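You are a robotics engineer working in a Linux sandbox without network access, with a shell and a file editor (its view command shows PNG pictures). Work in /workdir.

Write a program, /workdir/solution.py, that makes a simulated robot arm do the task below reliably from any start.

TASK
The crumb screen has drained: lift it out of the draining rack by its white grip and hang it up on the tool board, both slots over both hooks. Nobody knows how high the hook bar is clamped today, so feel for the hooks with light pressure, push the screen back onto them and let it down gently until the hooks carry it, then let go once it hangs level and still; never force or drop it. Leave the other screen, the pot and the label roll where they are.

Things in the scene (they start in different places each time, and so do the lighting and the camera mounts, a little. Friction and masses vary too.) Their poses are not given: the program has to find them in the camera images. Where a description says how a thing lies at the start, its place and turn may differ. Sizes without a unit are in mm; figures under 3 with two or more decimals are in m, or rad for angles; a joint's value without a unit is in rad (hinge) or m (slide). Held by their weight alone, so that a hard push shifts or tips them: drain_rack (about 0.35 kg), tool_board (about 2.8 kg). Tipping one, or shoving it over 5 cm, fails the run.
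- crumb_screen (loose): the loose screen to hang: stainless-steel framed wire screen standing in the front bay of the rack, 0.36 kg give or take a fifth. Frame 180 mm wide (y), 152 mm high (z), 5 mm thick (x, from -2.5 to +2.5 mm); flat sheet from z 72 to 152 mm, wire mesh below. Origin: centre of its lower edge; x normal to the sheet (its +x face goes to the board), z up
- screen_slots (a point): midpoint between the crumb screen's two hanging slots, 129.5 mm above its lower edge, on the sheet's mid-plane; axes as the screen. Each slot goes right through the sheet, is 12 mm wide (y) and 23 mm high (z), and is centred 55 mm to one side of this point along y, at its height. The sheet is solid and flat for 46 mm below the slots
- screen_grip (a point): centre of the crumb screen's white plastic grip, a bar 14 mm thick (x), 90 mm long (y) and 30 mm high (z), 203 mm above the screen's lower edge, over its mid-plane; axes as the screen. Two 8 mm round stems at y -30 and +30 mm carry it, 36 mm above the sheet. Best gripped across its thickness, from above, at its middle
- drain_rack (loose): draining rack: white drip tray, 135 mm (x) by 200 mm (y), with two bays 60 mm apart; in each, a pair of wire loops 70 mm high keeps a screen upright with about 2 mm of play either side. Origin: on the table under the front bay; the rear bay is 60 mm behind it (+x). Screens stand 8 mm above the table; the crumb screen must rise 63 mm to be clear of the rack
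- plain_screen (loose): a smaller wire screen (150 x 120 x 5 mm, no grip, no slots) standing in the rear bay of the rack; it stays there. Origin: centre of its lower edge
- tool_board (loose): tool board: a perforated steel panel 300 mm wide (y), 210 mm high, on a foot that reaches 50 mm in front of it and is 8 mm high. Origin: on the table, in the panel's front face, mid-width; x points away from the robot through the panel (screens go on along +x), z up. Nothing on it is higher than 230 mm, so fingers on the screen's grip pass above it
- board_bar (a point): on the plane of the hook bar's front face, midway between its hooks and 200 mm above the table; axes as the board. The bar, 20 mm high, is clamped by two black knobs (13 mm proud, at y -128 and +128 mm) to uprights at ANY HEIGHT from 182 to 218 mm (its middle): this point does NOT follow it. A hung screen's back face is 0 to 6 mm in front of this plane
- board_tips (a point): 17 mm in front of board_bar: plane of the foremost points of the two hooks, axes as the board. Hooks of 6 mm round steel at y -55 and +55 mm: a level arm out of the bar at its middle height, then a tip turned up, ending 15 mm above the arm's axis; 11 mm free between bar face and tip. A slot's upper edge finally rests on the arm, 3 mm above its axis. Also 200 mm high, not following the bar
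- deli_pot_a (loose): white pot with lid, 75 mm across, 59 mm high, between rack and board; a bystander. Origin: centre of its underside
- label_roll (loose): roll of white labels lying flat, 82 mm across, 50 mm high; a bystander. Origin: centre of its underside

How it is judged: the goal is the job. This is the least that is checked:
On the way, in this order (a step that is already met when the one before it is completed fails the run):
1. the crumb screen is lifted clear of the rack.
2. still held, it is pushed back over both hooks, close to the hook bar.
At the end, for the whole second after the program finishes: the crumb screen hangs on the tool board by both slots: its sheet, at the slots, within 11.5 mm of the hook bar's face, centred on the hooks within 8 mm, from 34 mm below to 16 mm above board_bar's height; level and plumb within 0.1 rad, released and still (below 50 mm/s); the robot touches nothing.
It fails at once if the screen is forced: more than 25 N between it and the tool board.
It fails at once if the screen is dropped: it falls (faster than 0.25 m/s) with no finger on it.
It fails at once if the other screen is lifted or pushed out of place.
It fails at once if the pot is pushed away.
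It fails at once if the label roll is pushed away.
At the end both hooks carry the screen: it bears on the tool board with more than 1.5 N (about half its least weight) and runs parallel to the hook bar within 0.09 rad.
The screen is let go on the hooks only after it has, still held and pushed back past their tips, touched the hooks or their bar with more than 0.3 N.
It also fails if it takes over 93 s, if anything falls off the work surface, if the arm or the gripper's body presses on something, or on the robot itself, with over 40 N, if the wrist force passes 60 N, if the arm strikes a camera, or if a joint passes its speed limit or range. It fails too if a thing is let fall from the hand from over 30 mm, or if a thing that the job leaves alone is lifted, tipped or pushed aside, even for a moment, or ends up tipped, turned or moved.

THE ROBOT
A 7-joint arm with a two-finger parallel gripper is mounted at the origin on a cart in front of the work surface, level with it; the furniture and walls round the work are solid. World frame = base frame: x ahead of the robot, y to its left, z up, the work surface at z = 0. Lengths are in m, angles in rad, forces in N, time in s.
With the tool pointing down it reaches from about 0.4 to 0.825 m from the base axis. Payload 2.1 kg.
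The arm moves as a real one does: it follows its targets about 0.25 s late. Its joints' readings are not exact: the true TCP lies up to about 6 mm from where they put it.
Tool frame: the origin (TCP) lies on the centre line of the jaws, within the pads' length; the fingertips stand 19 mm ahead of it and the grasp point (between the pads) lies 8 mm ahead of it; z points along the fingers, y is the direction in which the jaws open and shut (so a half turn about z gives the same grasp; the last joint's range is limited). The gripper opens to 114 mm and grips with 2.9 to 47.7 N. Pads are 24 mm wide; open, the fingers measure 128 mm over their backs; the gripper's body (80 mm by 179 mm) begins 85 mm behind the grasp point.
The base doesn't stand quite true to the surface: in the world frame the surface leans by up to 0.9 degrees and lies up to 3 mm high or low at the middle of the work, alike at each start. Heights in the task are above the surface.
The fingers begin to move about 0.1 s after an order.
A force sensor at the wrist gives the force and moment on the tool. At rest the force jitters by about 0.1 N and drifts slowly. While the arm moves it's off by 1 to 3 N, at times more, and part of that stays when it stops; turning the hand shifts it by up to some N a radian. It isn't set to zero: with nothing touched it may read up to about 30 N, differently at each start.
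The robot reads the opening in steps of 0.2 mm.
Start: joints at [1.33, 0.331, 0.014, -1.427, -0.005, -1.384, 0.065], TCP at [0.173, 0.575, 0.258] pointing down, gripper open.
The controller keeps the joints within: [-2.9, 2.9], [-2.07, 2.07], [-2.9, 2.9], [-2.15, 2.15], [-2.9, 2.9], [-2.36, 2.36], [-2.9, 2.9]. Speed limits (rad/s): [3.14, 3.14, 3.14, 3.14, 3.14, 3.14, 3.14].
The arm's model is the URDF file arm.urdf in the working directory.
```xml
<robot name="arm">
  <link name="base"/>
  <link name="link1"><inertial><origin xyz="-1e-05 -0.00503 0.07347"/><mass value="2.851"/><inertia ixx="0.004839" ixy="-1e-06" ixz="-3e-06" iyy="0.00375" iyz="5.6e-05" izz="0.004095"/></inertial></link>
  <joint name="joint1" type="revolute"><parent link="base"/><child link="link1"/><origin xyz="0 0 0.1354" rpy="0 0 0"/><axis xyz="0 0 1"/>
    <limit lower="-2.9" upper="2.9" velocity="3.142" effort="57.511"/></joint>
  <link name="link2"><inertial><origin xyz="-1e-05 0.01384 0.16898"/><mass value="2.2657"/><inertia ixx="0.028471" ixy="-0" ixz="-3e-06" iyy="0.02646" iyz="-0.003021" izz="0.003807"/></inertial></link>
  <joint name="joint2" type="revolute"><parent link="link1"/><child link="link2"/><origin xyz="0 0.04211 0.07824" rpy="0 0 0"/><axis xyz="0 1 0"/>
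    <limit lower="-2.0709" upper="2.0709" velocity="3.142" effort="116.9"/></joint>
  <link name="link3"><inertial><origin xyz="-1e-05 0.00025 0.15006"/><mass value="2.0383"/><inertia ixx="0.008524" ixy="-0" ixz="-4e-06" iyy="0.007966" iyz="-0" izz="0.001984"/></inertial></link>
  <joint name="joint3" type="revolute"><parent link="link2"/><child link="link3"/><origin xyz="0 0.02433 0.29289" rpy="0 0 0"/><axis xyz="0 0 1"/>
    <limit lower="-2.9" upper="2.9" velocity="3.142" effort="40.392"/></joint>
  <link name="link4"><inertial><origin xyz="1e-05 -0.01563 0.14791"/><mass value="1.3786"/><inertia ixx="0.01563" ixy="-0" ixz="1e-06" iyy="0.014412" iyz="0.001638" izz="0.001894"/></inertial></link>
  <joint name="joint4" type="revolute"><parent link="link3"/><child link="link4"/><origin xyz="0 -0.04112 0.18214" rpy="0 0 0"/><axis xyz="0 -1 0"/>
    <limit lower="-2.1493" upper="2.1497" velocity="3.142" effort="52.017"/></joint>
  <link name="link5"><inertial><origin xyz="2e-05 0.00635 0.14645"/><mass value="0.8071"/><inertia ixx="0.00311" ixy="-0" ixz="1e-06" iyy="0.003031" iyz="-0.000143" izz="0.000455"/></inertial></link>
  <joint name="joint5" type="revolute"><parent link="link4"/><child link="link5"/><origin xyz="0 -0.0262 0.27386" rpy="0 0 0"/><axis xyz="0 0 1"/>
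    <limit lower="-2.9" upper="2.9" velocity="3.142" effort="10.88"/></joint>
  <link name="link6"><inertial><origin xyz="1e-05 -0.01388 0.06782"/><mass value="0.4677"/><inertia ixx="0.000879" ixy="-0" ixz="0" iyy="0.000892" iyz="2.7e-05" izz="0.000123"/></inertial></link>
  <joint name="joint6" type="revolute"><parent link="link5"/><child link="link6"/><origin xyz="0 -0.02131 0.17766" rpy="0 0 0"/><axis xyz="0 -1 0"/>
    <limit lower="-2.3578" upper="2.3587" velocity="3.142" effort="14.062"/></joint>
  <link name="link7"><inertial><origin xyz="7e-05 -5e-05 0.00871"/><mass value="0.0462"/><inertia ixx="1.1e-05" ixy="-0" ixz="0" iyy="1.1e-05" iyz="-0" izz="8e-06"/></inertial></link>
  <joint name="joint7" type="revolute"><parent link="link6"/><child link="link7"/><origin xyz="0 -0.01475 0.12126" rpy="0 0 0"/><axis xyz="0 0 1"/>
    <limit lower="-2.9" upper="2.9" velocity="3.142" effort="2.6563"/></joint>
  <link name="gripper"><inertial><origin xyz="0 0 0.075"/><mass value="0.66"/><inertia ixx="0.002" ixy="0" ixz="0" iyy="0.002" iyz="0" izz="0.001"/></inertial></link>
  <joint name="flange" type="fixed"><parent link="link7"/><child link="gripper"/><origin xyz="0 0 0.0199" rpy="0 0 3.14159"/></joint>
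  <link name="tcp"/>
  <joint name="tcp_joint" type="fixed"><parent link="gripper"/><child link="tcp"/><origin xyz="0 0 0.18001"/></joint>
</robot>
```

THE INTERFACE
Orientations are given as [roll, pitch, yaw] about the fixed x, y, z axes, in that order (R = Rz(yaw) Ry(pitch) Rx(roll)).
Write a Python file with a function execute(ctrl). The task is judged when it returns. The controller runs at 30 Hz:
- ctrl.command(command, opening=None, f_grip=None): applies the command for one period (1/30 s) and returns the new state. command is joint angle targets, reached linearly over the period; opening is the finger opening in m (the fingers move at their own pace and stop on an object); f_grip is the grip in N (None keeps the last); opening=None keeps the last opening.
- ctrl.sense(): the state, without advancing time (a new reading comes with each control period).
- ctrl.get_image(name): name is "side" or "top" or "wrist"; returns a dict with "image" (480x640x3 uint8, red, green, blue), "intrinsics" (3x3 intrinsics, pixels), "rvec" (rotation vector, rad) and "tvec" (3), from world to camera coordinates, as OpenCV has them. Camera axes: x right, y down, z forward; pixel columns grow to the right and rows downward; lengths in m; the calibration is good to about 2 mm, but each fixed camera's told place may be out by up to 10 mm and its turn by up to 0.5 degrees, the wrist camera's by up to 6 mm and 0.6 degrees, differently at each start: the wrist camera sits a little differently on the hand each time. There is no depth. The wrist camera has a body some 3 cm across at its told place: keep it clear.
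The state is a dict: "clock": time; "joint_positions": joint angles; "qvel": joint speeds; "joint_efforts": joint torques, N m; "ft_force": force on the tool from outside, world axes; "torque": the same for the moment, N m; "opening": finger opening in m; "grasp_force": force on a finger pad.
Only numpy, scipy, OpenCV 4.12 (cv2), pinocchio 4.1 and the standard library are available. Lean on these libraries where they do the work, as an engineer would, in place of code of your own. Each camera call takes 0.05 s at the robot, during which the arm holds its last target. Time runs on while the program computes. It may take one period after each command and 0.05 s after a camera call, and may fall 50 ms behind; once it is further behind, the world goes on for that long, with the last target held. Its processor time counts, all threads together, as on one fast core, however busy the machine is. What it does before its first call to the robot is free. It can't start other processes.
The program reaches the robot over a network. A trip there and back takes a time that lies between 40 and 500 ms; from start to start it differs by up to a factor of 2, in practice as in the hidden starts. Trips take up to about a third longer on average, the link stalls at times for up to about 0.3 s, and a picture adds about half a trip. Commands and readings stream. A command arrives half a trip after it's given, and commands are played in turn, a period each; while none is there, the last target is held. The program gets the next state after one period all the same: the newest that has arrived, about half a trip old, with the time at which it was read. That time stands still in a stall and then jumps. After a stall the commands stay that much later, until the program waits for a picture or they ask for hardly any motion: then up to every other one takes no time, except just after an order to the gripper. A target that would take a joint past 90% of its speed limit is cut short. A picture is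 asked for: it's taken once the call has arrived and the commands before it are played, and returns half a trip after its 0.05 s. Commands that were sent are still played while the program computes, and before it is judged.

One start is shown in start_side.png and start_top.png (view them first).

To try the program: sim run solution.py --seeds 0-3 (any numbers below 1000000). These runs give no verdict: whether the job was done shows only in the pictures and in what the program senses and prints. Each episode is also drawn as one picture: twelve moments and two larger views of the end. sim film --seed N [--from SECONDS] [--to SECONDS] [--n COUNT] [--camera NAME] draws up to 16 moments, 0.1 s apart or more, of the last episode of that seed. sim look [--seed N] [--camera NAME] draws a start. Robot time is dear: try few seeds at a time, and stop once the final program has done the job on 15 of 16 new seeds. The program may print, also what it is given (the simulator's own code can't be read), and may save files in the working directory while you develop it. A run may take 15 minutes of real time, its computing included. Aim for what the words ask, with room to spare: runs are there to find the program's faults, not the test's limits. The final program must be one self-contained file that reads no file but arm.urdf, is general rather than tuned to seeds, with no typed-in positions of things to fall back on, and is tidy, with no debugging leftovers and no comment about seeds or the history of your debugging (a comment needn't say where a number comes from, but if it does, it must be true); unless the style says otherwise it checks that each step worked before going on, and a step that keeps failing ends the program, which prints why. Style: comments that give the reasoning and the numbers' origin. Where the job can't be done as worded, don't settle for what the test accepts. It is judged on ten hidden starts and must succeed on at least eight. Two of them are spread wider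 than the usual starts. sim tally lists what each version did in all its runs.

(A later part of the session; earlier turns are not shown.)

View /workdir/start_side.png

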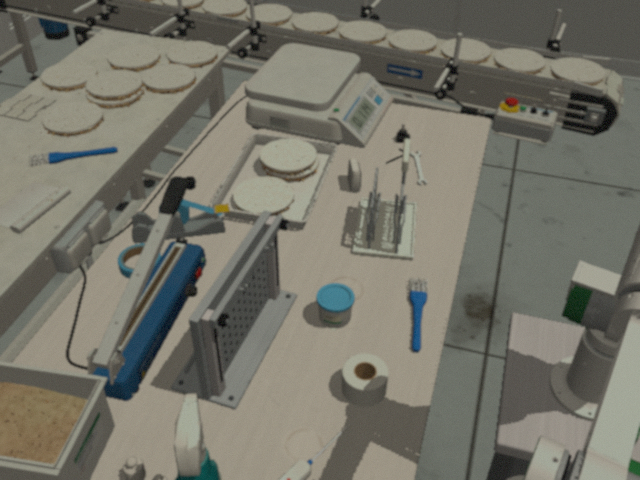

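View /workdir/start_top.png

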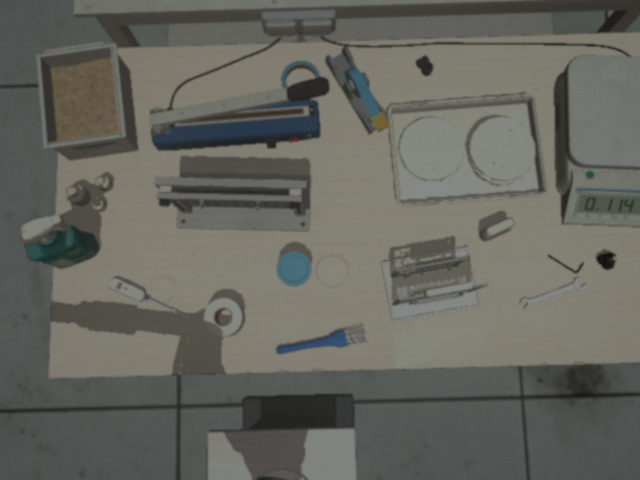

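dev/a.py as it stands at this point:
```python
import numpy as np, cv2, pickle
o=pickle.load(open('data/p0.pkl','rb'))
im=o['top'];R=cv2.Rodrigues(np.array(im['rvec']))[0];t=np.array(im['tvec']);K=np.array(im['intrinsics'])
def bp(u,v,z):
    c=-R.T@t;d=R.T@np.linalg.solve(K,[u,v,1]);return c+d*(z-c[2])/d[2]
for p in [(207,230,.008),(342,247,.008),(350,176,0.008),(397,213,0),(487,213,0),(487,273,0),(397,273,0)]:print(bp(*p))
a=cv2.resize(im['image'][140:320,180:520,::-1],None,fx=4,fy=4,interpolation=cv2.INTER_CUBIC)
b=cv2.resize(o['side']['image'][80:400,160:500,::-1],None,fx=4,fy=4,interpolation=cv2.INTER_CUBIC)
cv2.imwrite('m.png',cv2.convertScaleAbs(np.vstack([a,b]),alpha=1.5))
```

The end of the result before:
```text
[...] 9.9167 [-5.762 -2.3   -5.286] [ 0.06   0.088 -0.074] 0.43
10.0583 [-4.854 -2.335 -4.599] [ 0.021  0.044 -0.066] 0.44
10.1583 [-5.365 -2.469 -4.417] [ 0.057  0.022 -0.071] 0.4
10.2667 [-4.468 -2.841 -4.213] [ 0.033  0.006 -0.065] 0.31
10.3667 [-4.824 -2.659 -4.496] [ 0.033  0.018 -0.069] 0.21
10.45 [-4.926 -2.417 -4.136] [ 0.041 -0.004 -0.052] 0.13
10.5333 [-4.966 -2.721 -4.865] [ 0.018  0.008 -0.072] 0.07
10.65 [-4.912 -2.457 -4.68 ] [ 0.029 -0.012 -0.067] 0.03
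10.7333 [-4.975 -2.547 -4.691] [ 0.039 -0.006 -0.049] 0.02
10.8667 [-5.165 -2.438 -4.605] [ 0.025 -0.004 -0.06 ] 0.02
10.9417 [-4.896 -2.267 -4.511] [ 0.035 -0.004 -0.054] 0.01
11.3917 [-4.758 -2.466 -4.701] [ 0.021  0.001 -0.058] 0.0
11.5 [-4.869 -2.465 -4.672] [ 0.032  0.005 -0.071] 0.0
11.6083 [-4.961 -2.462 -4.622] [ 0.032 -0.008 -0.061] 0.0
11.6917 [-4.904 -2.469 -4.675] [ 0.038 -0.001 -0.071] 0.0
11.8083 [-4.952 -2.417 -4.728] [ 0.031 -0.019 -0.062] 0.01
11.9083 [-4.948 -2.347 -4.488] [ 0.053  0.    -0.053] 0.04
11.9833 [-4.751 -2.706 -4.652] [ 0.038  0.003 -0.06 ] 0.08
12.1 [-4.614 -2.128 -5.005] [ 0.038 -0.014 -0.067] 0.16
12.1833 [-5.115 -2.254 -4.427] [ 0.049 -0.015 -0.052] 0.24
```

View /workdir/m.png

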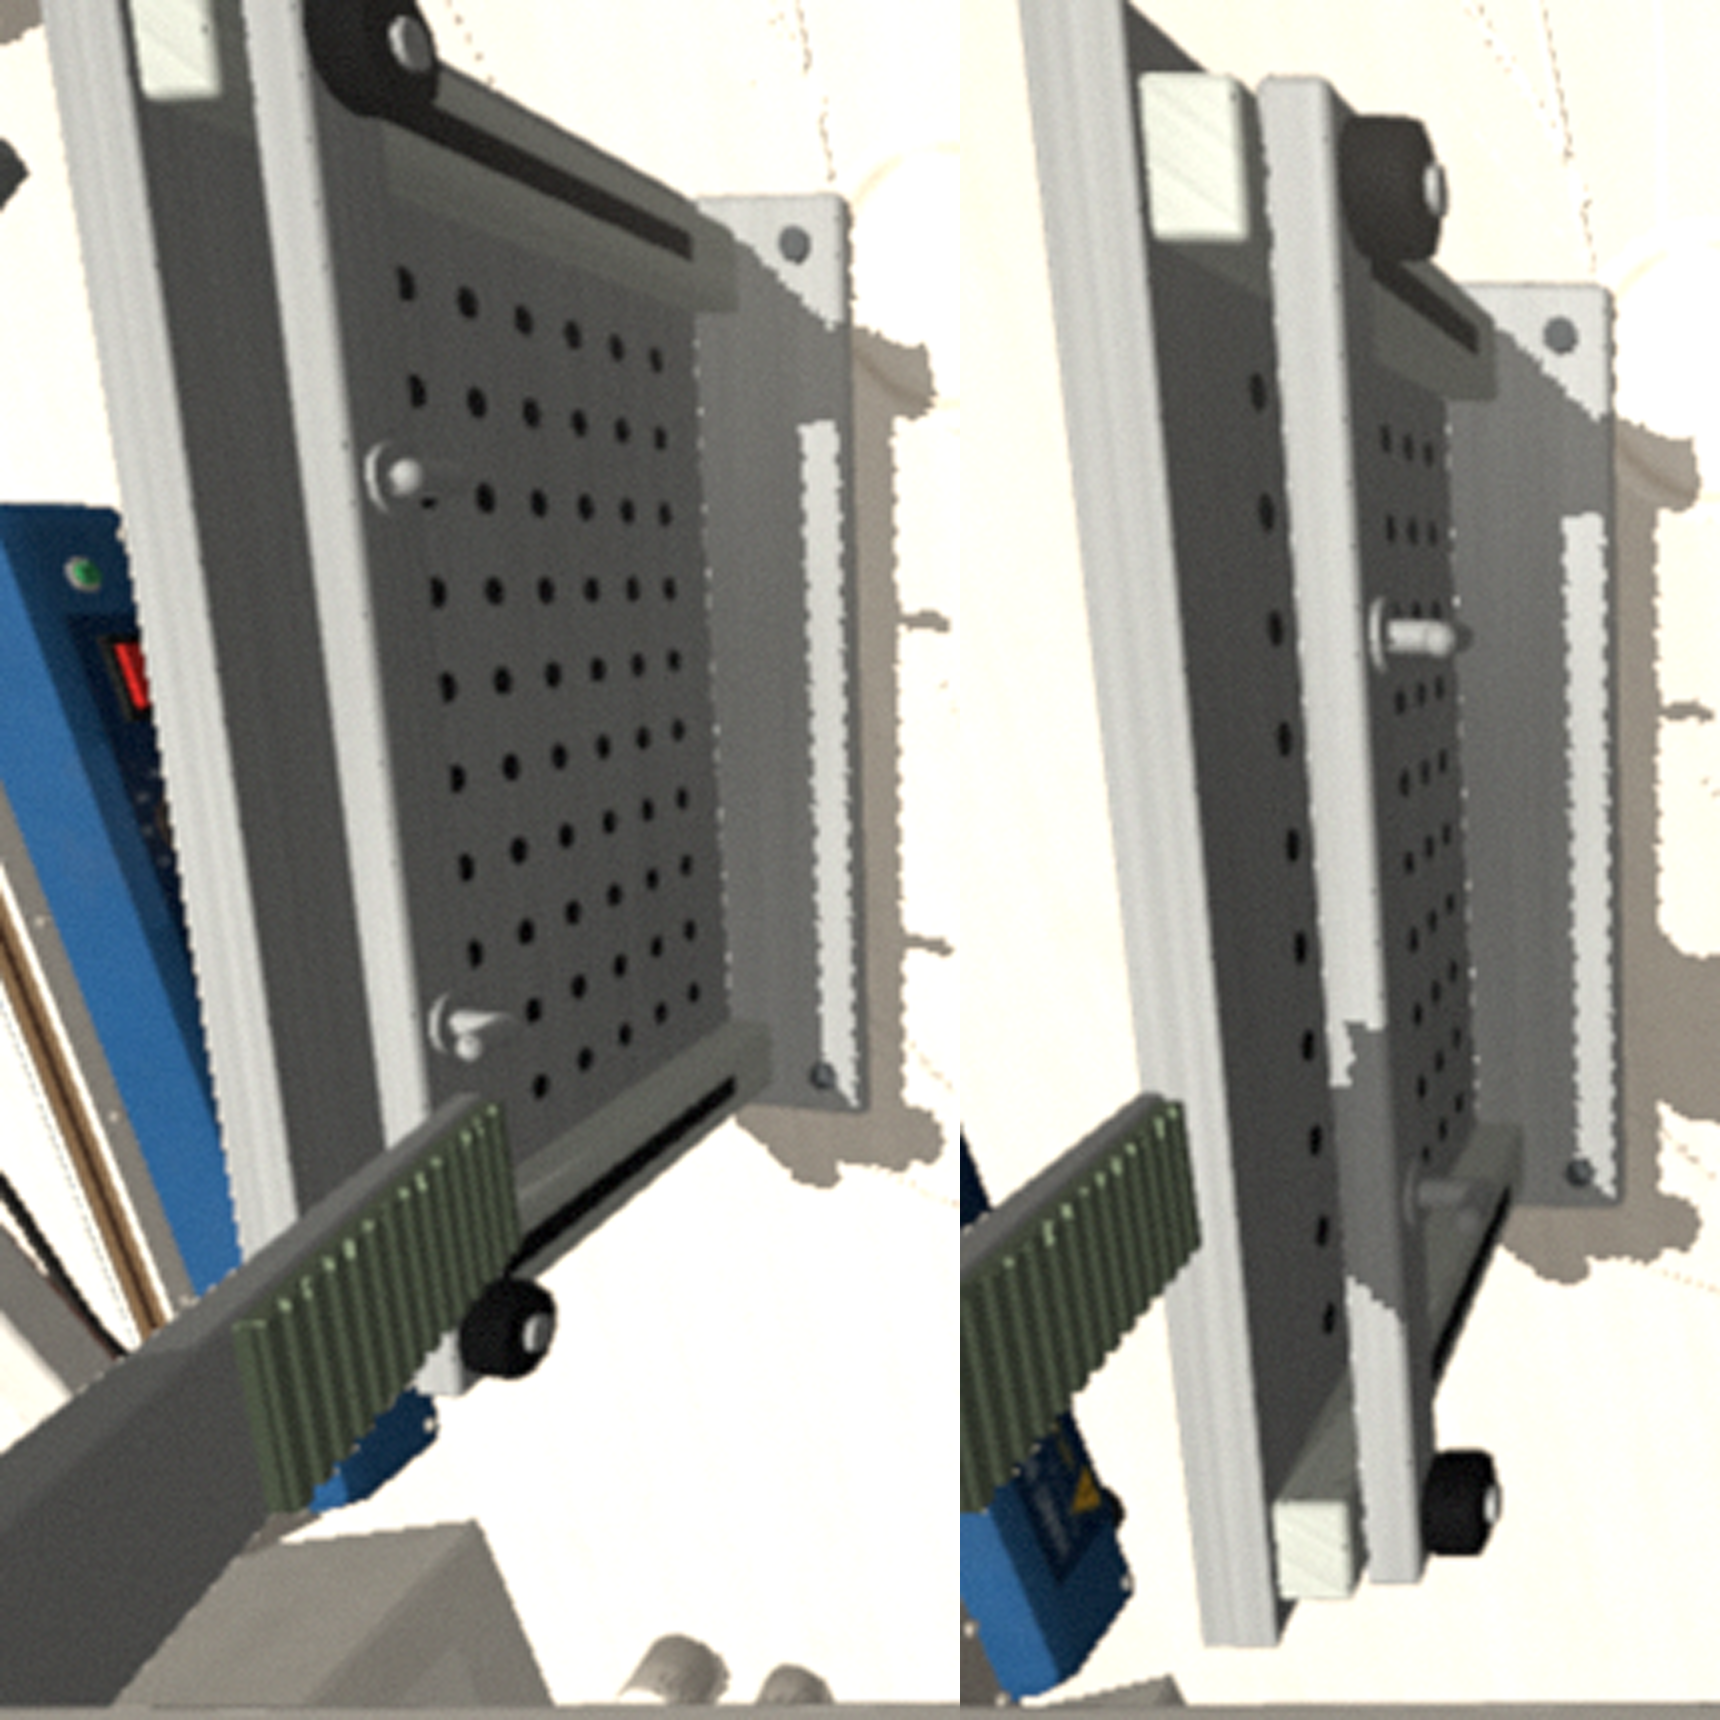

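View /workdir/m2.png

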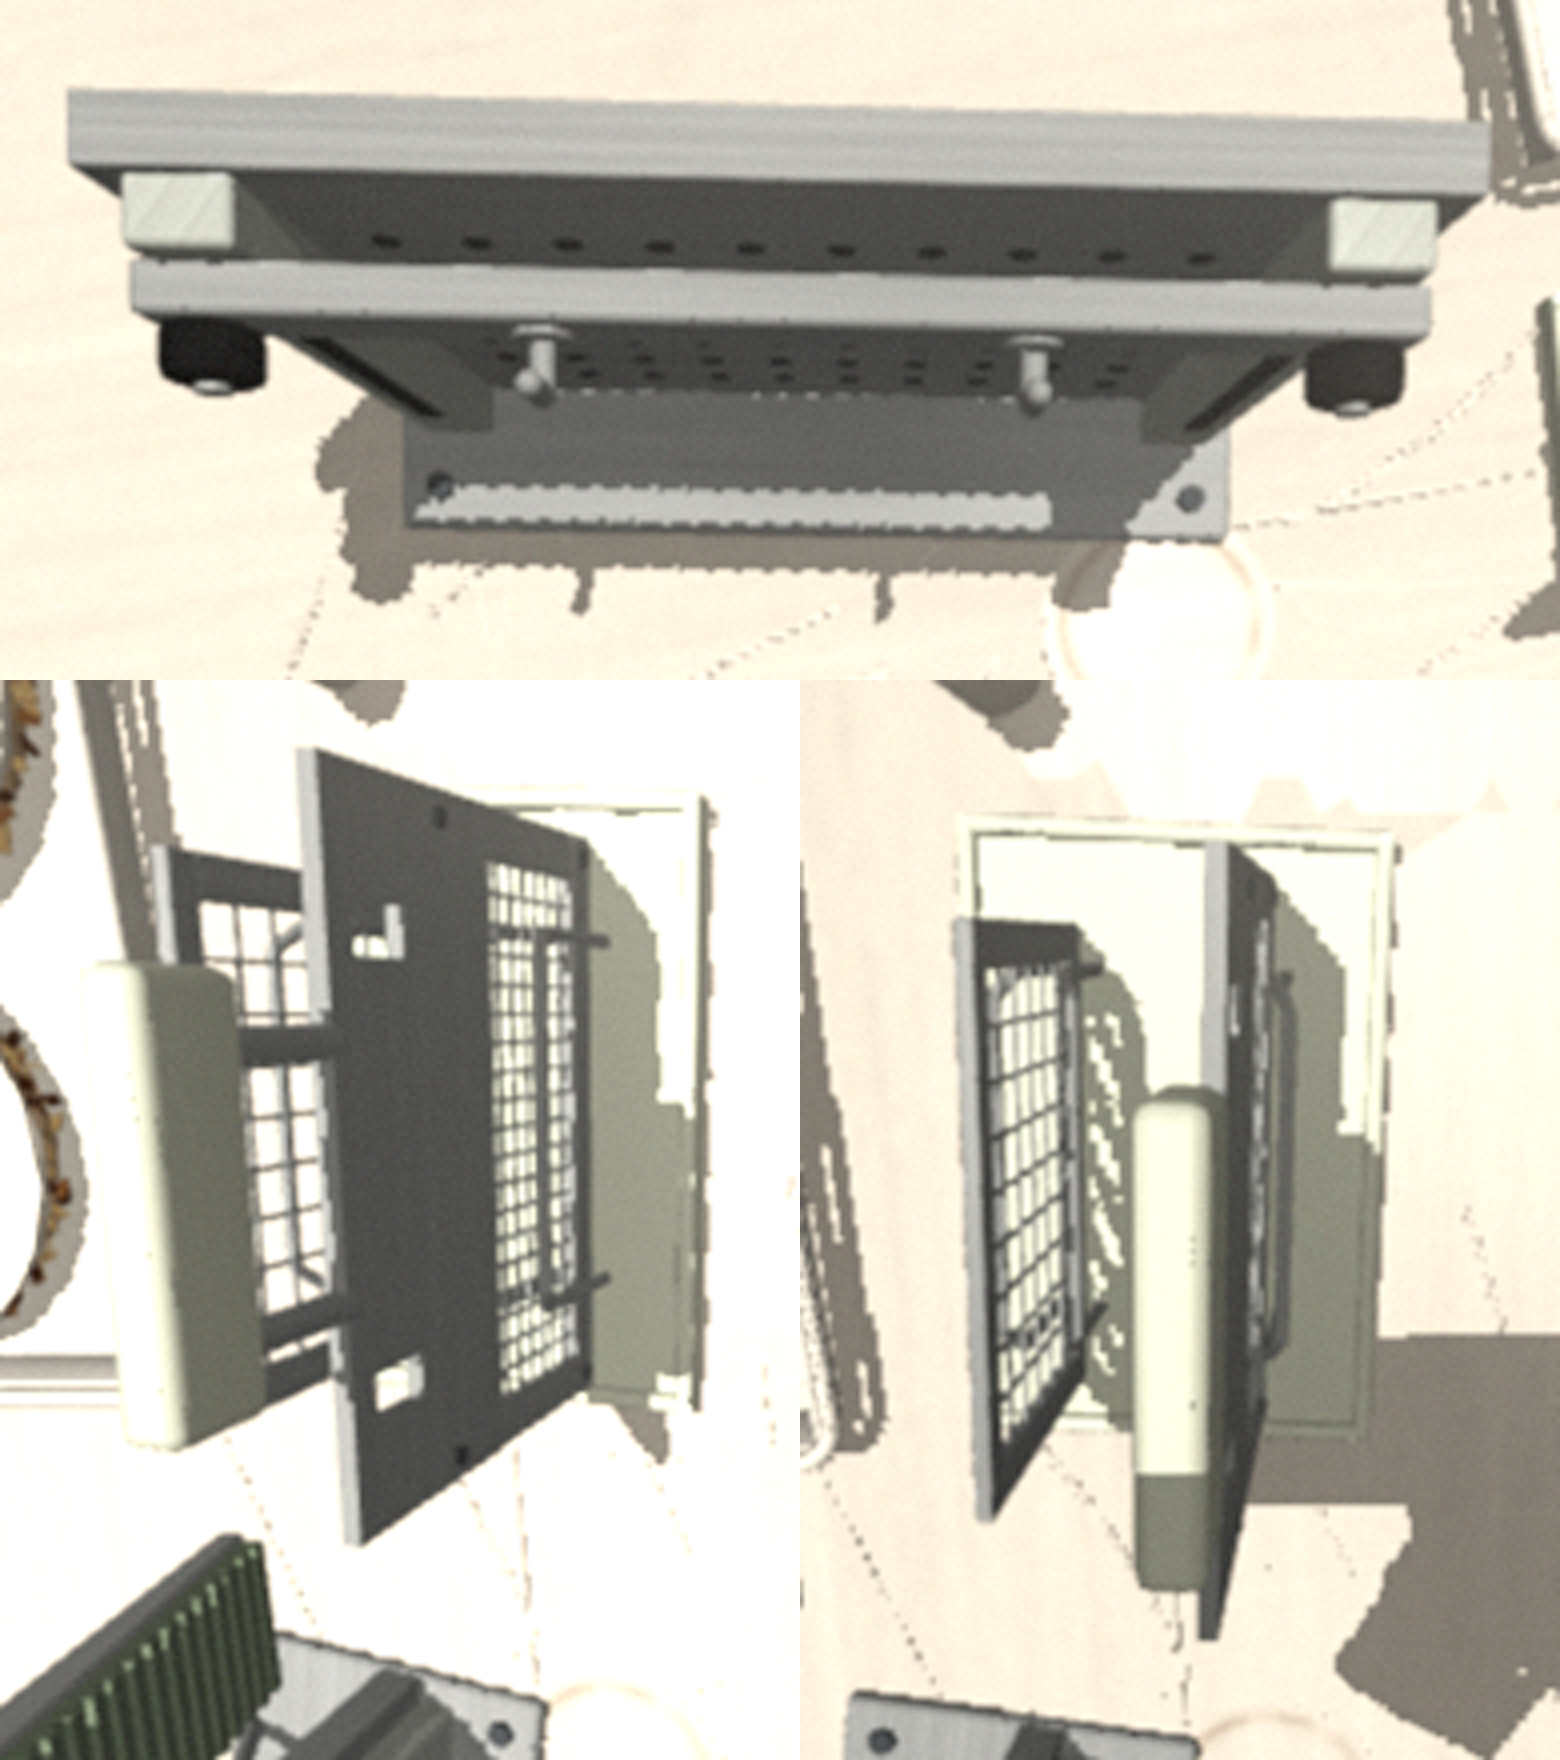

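```bash
cd /workdir; cat > dev/ba.py <<'E'
import numpy as np,cv2,pickle
from scipy.optimize import least_squares
from scipy.spatial.transform import Rotation as Rot
np.set_printoptions(precision=2,suppress=True,linewidth=150)
o,l=pickle.load(open('data/p1.pkl','rb'))
off={1:(90,50,0),3:(110,0,960),2:(40,0,0)}
D=dict(pt=15,ph=215,ux=-16,ub=0,uo=140,ui=116,uh=210,bb=-16,bf=-28,bl=140,bt=200,kx=-41,kz=190,hx=-42,hz=202,fw=150,ky=128,hy=55)
obs=[(1,'pt,150,ph',68,88),(1,'pt,-150,ph',1488,122),(1,'0,150,ph',70,164),(1,'0,-150,ph',1487,194),
(1,'ub,uo,uh',122,172),(1,'ux,ui,uh',234,249),(1,'ux,uo,uh',125,247),(1,'ub,-ui,uh',1331,199),(1,'ux,-uo,uh',1435,273),
(1,'bb,bl,bt',130,260),(1,'bf,bl,bt',132,312),(1,'bb,-bl,bt',1430,288),(1,'bf,-bl,bt',1429,338),(1,'-50,fw,8',408,524),(1,'-50,-fw,8',1228,538),
(1,'kx,ky,kz',211,386),(1,'kx,-ky,kz',1352,408),(1,'hx,hy,hz',530,381),(1,'hx,-hy,hz',1038,391),
(3,'ub,-uo,uh',1140,75),(3,'ux,-ui,uh',1248,239),(3,'ux,uo,uh',1352,1597),(3,'ub,ui,uh',1277,1502),(3,'bb,-bl,bt',1260,77),(3,'bf,-bl,bt',1328,78),(3,'bb,bl,bt',1372,1582),(3,'bf,bl,bt',1420,1582),
(3,'pt,150,ph',1205,1645),(3,'0,150,ph',1277,1645),(3,'-50,-fw,8',1610,286),(3,'-50,fw,8',1617,1203),(3,'kx,-ky,kz',1435,187),(3,'kx,ky,kz',1491,1502),(3,'hx,-hy,hz',1440,638),
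(2,'kx,-ky,kz',410,43),(2,'kx,ky,kz',537,1331),(2,'-50,-fw,8',845,195),(2,'-50,fw,8',862,1108),(2,'hx,-hy,hz',405,475),(2,'hx,hy,hz',468,1047),(2,'ux,-ui,uh',220,97),(2,'bf,bl,bt',463,1395)]
def H(v):
    T=np.eye(4);T[:3,:3]=Rot.from_rotvec(v[3:]).as_matrix();T[:3,3]=v[:3];return T
def cam(i,x):return H(x[6:12])@H(np.r_[o[i]['tvec'],o[i]['rvec']])@H(x[:6])
def px(i,u,v):return np.array([(u-off[i][2]+.5)/4-.5+off[i][0],(v+.5)/4-.5+off[i][1]])
def res(x):
    d=dict(zip(D,x[12:]));r=[]
    for i,e,u,v in obs:
        p=o[i]['intrinsics']@(cam(i,x)@np.r_[np.array(eval(e,d))/1e3,1])[:3]
        r+=list(p[:2]/p[2]-px(i,u,v))
    return np.r_[r,x[6:9]/.01,x[9:12]/.015]
s=least_squares(res,np.r_[.57,0,0,0,0,-.147,np.zeros(6),list(D.values())],x_scale='jac')
print(s.x[:12]*1e3,dict(zip(D,s.x[12:].round(1).tolist())),s.fun)
def bp(i,u,v,x0=0):
    C=np.linalg.inv(cam(i,s.x));d=C[:3,:3]@np.linalg.solve(o[i]['intrinsics'],np.r_[px(i,u,v),1]);return 1e3*(C[:3,3]+d*(x0-C[0,3])/d[0])
for p in [(467,302),(523,320),(656,358),(494,591),(670,589),(502,681),(541,1085),(693,992)]:print(bp(2,*p))
for p in [(386,241),(750,248),(841,251),(1200,259)]:print(bp(1,*p))
for p in [(690,237),(690,260),(735,1075),(735,1093)]:print(bp(2,*p,-.018))
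E
python3 dev/ba.py
```

```text
[ 592.72   -3.41   -6.22   15.29   -9.35 -158.88   -3.56    2.22    2.15   -4.91   -1.31    4.5 ] {'pt': 15.3, 'ph': 215.8, 'ux': -16.1, 'ub': -1.3, 'uo': 139.6, 'ui': 116.7, 'uh': 214.1, 'bb': -17.2, 'bf': -28.0, 'bl': 141.9, 'bt': 206.8, 'kx': -41.9, 'kz': 197.7, 'hx': -42.5, 'hz': 211.6, 'fw': 150.4, 'ky': 128.8, 'hy': 55.1} [-0.    0.38  0.58 -0.03 -0.38 -0.12  0.28  0.12  0.26  0.44 -0.31 -0.45 -0.4  -0.51 -0.22  0.24 -0.18 -0.21  0.32  0.29 -0.12 -0.17  0.18 -0.03
  0.08 -0.2  -0.12  0.1  -0.28  0.13  0.46  0.13  0.51  0.04 -0.69  0.02  0.1  -0.04  0.18 -0.08  0.51  0.33  0.49 -0.1  -0.89 -0.16  0.18 -0.03
  0.19  0.08 -0.49 -0.31  0.16 -0.21 -0.33 -0.44  0.07 -0.31 -0.92 -0.18  0.65 -0.44 -0.25  0.08  0.23 -0.23 -0.24  0.42 -0.04  0.02 -0.07  0.34
 -0.67  0.34  0.89  0.76  0.39  0.1  -0.1  -0.09 -0.03 -0.46 -0.16  0.67 -0.36  0.22  0.22 -0.33 -0.09  0.3 ]
[  0.   -99.96 126.75]
[  0.   -99.8  104.21]
[   0.   -100.68   36.21]
[  0.   -33.08 126.67]
[  0.   -32.99  36.07]
[  0.   -10.76 126.81]
[  0.    99.98 126.12]
[ -0.   100.12  36.8 ]
[ -0.   100.21 170.11]
[  0.    11.42 170.57]
[  0.   -10.85 169.74]
[ -0.   -99.61 169.35]
[ -18.   -131.41   45.98]
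[ -18.   -125.22   46.73]
[-18.   125.48  45.2 ]
[-18.   131.72  45.89]
```

```bash
cd /workdir; cat > dev/p2.py <<'E'
import pickle,time
def execute(ctrl):
    out={n:ctrl.get_image(n) for n in ['top','side']}
    k='%d'%(abs(out['top']['tvec'][0])*1e6);print(k)
    pickle.dump(out,open(f'data/fix_{k}.pkl','wb'))
E
sim run dev/p2.py --seeds 2-15 | grep -v peaks | tr '\n' ' '; cp data/p0.pkl data/fix_1.pkl
cat > dev/vis.py <<'E'
from dataclasses import dataclass, field

import cv2
import numpy as np
import pinocchio as pin
from scipy.ndimage import maximum_filter
from scipy.optimize import least_squares

cv2.setNumThreads(1)
MM = 1e-3


class StepFailed(Exception):
    """A step did not work; the message says why."""


# ---------------------------------------------------------------- geometry

def frame(x=0.0, y=0.0, z=0.0, rx=0.0, ry=0.0, rz=0.0):
    """4x4 pose from a position and a rotation vector."""
    pose = np.eye(4)
    pose[:3, :3] = pin.exp3(np.array([rx, ry, rz], float))
    pose[:3, 3] = x, y, z
    return pose


def six(pose):
    """Position and rotation vector of a pose: the inverse of frame()."""
    return np.r_[pose[:3, 3], pin.log3(pose[:3, :3].copy())]


def apply(pose, points):
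    return points @ pose[:3, :3].T + pose[:3, 3]


def upright(pose):
    """The same place and heading without any lean."""
    return frame(*pose[:3, 3], rz=np.arctan2(pose[1, 0], pose[0, 0]))


inv = np.linalg.inv


class Shape:
    """A thing made of boxes, each (x0, x1, y0, y1, z0, z1) in mm.

    `solids` have edges and hide what is behind them, `holes` only have edges,
    `blinds` (rounded or roughly known parts) only hide.
    """

    def __init__(self, solids=(), holes=(), blinds=(), spacing=6):
        self.boxes = np.reshape([*solids, *blinds], (-1, 3, 2)) * MM
        points, along = [], []
        for box in np.reshape([*solids, *holes], (-1, 3, 2)):
            for axis in range(3):
                length = np.ptp(box[axis])
                count = int(round(length / spacing))
                ticks = list(box)
                ticks[axis] = box[axis, 0] + (np.arange(count) + 0.5) * length / max(count, 1)
                points += list(np.reshape(np.meshgrid(*ticks), (3, -1)).T)
                along += [np.eye(3)[axis]] * (4 * count)
        self.points = np.reshape(points, (-1, 3)) * MM
        self.along = np.reshape(along, (-1, 3))

    def hides(self, eye, points):
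        """Which points it hides from the eye (all in its own frame): ray-box slab test."""
        boxes = self.boxes + np.array([0.1, -0.1]) * MM  # so a box spares its own near edges
        ray = (points - eye + 1e-12).T
        ends = (boxes - eye[:, None])[..., None] / ray[:, None]
        enter, leave = ends.min(2).max(1), ends.max(2).min(1)
        return ((enter < leave) & (enter < 1) & (leave > 0)).any(0)


def pair(x0, x1, y0, y1, z0, z1):
    """A box and its mirror image in y."""
    return [(x0, x1, y0, y1, z0, z1), (x0, x1, -y1, -y0, z0, z1)]


def stand_shape(spacing=6):
    return Shape([(-50, 70, -150, 150, 0, 8), (0, 15.5, -150, 150, 8, 216), *pair(-16, 0, 116, 140, 8, 214)], spacing=spacing)


STAND = stand_shape()
BAR = Shape([(0, 12, -141.5, 141.5, -10, 10)], blinds=pair(-15, 0, 115, 141, -13, 13))
SHEET = [(-2.5, 2.5, -90, 90, 0, 152)]
GRIP = [(-7, 7, -45, 45, 188, 218)]
SCREEN = Shape(SHEET + GRIP, holes=pair(-2.5, 2.5, 49, 61, 118, 141), blinds=pair(-5, 5, 25, 35, 150, 188))
ROUGH_BOARD = Shape([(-50, 70, -150, 150, 7, 8), (0, 15.5, -150, 150, 8, 216), *pair(-16, 0, 116, 140, 8, 214), (-28, -16, -141.5, 141.5, 190, 210)], spacing=22)
ROUGH_SCREEN = Shape(SHEET + GRIP + [(57.5, 62.5, -75, 75, 0, 120), (-37.5, 97.5, -100, 100, -1, 0)], spacing=18)


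def hand_shape(opening):
    gap = opening / MM / 2
    return Shape(blinds=[*pair(-18, 18, gap - 5, gap + 14, -30, 24), *pair(-20, 20, gap - 5, gap + 28, -80, -30),
                         (-46, 46, -95, 95, -125, -70)])


# ------------------------------------------------------------------ vision

@dataclass
class View:
    grey: np.ndarray
    intrinsics: np.ndarray
    pose: np.ndarray
    covers: list = field(default_factory=list)

    def pixels(self, points):
        """Pixels of points given in camera coordinates."""
        image = points @ self.intrinsics.T
        return image[..., :2] / image[..., 2:]

    def outline(self, camera, shape, pose, others=()):
        """Edge points of a shape that this camera sees: points, pixels, unit normals in the picture."""
        relative = inv(camera) @ pose
        points = apply(relative, shape.points)
        pixels = self.pixels(points)
        seen = (points[:, 2] > 0.02) & (pixels > 8).all(1) & (pixels < np.array(self.grey.shape[::-1]) - 9).all(1)
        for cover, place in [(shape, pose), *others, *self.covers]:
            local = inv(place)
            seen[seen] = ~cover.hides(apply(local, camera[:3, 3]), apply(local @ pose, shape.points[seen]))
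        along = self.pixels(apply(relative, shape.points[seen] + MM * shape.along[seen])) - pixels[seen]
        normals = along[:, ::-1] * [1, -1] / np.linalg.norm(along, axis=1, keepdims=True)
        return shape.points[seen], pixels[seen], normals


def make_view(shot):
    grey = cv2.cvtColor(shot["image"], cv2.COLOR_RGB2GRAY).astype(np.float32)
    return View(cv2.GaussianBlur(grey, (0, 0), 0.6), np.array(shot["intrinsics"]),
                inv(frame(*np.ravel(shot["tvec"]), *np.ravel(shot["rvec"]))))


BINS = 12


def edge_maps(view, slack):
    """For each edge direction, how much the picture looks like such an edge within `slack` px."""
    log = np.log(view.grey + 15)
    gx, gy = (cv2.Sobel(log, cv2.CV_32F, *order, scale=1 / 8) for order in ((1, 0), (0, 1)))
    size, angle = cv2.cartToPolar(gx, gy)
    strength = size ** 2 / (size ** 2 + 0.03 ** 2)
    maps = []
    for k in range(BINS):
        response = strength * np.exp(5 * (np.cos(2 * angle - np.float32(2 * np.pi * k / BINS)) - 1))
        near = cv2.GaussianBlur(cv2.dilate(response, np.ones((3, 3))), (0, 0), slack)
        maps.append(near - 0.5 * cv2.blur(near, (31, 31)))
    return np.array(maps)


def match_scores(view, maps, shape, pose, shifts):
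    """How well the shape's edges match the picture when moved by each world shift."""
    points, _, normals = view.outline(view.pose, shape, pose)
    if len(points) < 30:
        return np.zeros(len(shifts))
    bins = np.round(np.arctan2(normals[:, 1], normals[:, 0]) * BINS / np.pi).astype(np.int32) % BINS
    project = view.intrinsics @ inv(view.pose)[:3]
    u, v, w = (np.float32(apply(project, apply(pose, points))).T[:, None]
               + np.float32(project[:, :3] @ shifts.T)[..., None])
    rows, cols = view.grey.shape
    u = np.clip(u / w + 0.5, 0, cols - 1).astype(np.int32)
    v = np.clip(v / w + 0.5, 0, rows - 1).astype(np.int32)
    return maps.take((bins * rows + v) * cols + u).mean(1)


def grid(xs, ys, zs=(0.0,)):
    return np.reshape(np.meshgrid(xs, ys, zs), (3, -1)).T


def best_match(view, maps, shape, guess, shifts, turns):
    """Best (score, pose) over all shifts and turns (rotation vectors) of a guess."""
    found = []
    for turn in turns:
        pose = guess @ frame(0, 0, 0, *turn)
        scores = match_scores(view, maps, shape, pose, shifts)
        found.append((scores.max(), frame(*shifts[scores.argmax()]) @ pose))
    return max(found, key=lambda item: item[0])


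def survey(top, side, shape, height):
    top_maps, side_maps = edge_maps(top, 1.2), edge_maps(side, 1.2)
    ticks = np.arange(-72, 73, 6) * MM
    turns = grid([0], [0], np.arange(-8, 9) * 0.065)
    found = [best_match(top, top_maps, shape, frame(*centre), grid(ticks, ticks), turns)
             for centre in grid(np.arange(0.4, 0.8, 0.15), np.arange(-0.6, 0.7, 0.15), [height])
             if np.hypot(*centre[:2]) < 0.85]
    found.sort(key=lambda item: -item[0])
    rated = []
    for _, pose in found[:8]:
        fine, wide = np.arange(-6, 7, 2) * MM, np.arange(-33, 34, 3) * MM
        above, pose = best_match(top, top_maps, shape, pose, grid(fine, fine), grid([0], [0], np.arange(-2, 3) * 0.02))
        aside, _ = best_match(side, side_maps, shape, pose, grid(wide, wide), grid([0], [0], [-0.02, 0, 0.02]))
        rated.append((above + aside, pose, above, aside))
    return sorted(rated, key=lambda item: -item[0])
E
cat > dev/tc.py <<'E'
import sys,glob,pickle,time;sys.path.insert(0,'dev')
from vis import *
I=[]
for f in sorted(glob.glob('data/fix_*')):
    o=pickle.load(open(f,'rb'));t,s=make_view(o['top']),make_view(o['side']);im=cv2.convertScaleAbs(o['top']['image'][...,::-1],alpha=1.4)
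    for sh,h in((ROUGH_BOARD,0),(ROUGH_SCREEN,.008)):
        t0=time.process_time();r=survey(t,s,sh,h)
        r2=[x for x in r if np.linalg.norm(x[1][:3,3]-r[0][1][:3,3])>.03]
        print(f,six(r[0][1])[[0,1,5]].round(3),np.round(r[0][2:],2),'|',six(r2[0][1])[[0,1,5]].round(3),np.round(r2[0][2:],2),round(time.process_time()-t0,2))
        for p in t.outline(t.pose,sh,r[0][1])[1]:im[int(p[1]+.5),int(p[0]+.5)]=(0,0,255)
    I.append(im[130:370,80:560])
while len(I)%3:I.append(I[0]*0)
cv2.imwrite('m.png',np.vstack([np.hstack(I[k:k+3]) for k in range(0,len(I),3)]))
E
python3 dev/tc.py
```

View /workdir/m.png

```text
seed 2: ran (1.82 s)   printed:     79485 seed 3: ran (1.88 s)   printed:     94312 seed 4: ran (1.69 s)   printed:     87088 seed 5: ran (2.13 s)   printed:     89303 seed 6: ran (1.93 s)   printed:     121966 seed 7: ran (1.72 s)   printed:     116613 seed 8: ran (2.01 s)   printed:     96029 seed 9: ran (1.69 s)   printed:     83591 seed 10: ran (1.76 s)   printed:     101679 seed 11: ran (1.94 s)   printed:     101264 seed 12: ran (1.93 s)   printed:     112917 seed 13: ran (1.82 s)   printed:     74384 seed 14: ran (1.71 s)   printed:     76762 seed 15: ran (2.0 s)   printed:     83649 14 run data/fix_1.pkl [ 0.584  0.    -0.175] [0.49 0.44] | [ 0.488 -0.402 -0.045] [0.28 0.3 ] 0.4
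data/fix_1.pkl [ 0.478 -0.352 -0.025] [0.56 0.53] | [ 0.472 -0.396 -0.025] [0.28 0.51] 0.29
data/fix_101264.pkl [ 0.634  0.034 -0.195] [0.46 0.4 ] | [ 0.642  0.072 -0.195] [0.28 0.4 ] 0.32
data/fix_101264.pkl [ 0.474 -0.376  0.155] [0.45 0.41] | [ 0.612 -0.01  -0.175] [0.31 0.24] 0.29
data/fix_101679.pkl [ 0.614 -0.004  0.02 ] [0.45 0.45] | [ 0.616 -0.092  0.04 ] [0.24 0.25] 0.34
data/fix_101679.pkl [ 0.474 -0.322  0.175] [0.44 0.37] | [ 0.602 -0.052  0.02 ] [0.39 0.34] 0.3
data/fix_112917.pkl [ 0.582 -0.008  0.085] [0.43 0.47] | [ 0.588 -0.078  0.045] [0.25 0.34] 0.33
data/fix_112917.pkl [ 0.448 -0.332 -0.02 ] [0.49 0.57] | [ 0.446 -0.372  0.   ] [0.26 0.53] 0.29
data/fix_116613.pkl [ 0.564  0.202 -0.11 ] [0.44 0.47] | [ 0.568  0.244 -0.13 ] [0.3  0.49] 0.32
data/fix_116613.pkl [ 0.492 -0.384  0.11 ] [0.5  0.51] | [ 0.556  0.258 -0.13 ] [0.31 0.41] 0.29
data/fix_121966.pkl [ 0.552  0.182 -0.17 ] [0.4  0.43] | [ 0.558  0.222 -0.155] [0.3  0.42] 0.32
data/fix_121966.pkl [ 0.464 -0.296  0.155] [0.44 0.49] | [ 0.536  0.14  -0.24 ] [0.3  0.32] 0.28
data/fix_74384.pkl [0.59  0.002 0.065] [0.38 0.43] | [ 0.494 -0.396 -0.065] [0.23 0.29] 0.33
data/fix_74384.pkl [ 0.488 -0.35  -0.085] [0.47 0.55] | [ 0.484 -0.392 -0.085] [0.29 0.48] 0.29
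data/fix_76762.pkl [ 0.61  -0.006 -0.045] [0.5  0.47] | [ 0.606 -0.096 -0.045] [0.26 0.32] 0.32
data/fix_76762.pkl [ 0.502 -0.354 -0.045] [0.47 0.51] | [ 0.598  0.042 -0.02 ] [0.34 0.31] 0.29
data/fix_79485.pkl [ 0.558 -0.052 -0.11 ] [0.44 0.47] | [ 0.42 -0.27  0.  ] [0.32 0.27] 0.32
data/fix_79485.pkl [ 0.41  -0.33  -0.045] [0.52 0.53] | [ 0.402 -0.372 -0.045] [0.31 0.37] 0.29
data/fix_83591.pkl [0.598 0.056 0.09 ] [0.45 0.42] | [ 0.494 -0.17  -0.195] [0.26 0.26] 0.33
data/fix_83591.pkl [ 0.47  -0.226 -0.17 ] [0.45 0.52] | [0.59  0.002 0.11 ] [0.36 0.33] 0.29
data/fix_83649.pkl [0.602 0.124 0.045] [0.43 0.5 ] | [0.604 0.078 0.045] [0.23 0.38] 0.33
data/fix_83649.pkl [ 0.482 -0.34   0.195] [0.48 0.46] | [0.59  0.078 0.025] [0.32 0.37] 0.29
data/fix_87088.pkl [0.624 0.182 0.   ] [0.45 0.41] | [ 0.624  0.222 -0.02 ] [0.28 0.41] 0.33
data/fix_87088.pkl [ 0.436 -0.194  0.155] [0.42 0.41] | [ 0.61   0.134 -0.02 ] [0.36 0.34] 0.29
data/fix_89303.pkl [ 0.62   0.128 -0.175] [0.45 0.45] | [ 0.61   0.078 -0.175] [0.25 0.35] 0.32
data/fix_89303.pkl [ 0.41  -0.322  0.13 ] [0.42 0.46] | [ 0.6    0.084 -0.195] [0.37 0.39] 0.28
data/fix_94312.pkl [0.556 0.126 0.045] [0.45 0.5 ] | [0.556 0.078 0.02 ] [0.25 0.38] 0.32
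data/fix_94312.pkl [ 0.434 -0.39   0.085] [0.47 0.51] | [0.544 0.078 0.065] [0.38 0.39] 0.28
data/fix_96029.pkl [0.602 0.156 0.045] [0.44 0.48] | [0.596 0.25  0.085] [0.24 0.32] 0.32
data/fix_96029.pkl [ 0.432 -0.39  -0.065] [0.52 0.51] | [0.59  0.112 0.045] [0.33 0.36] 0.29
```

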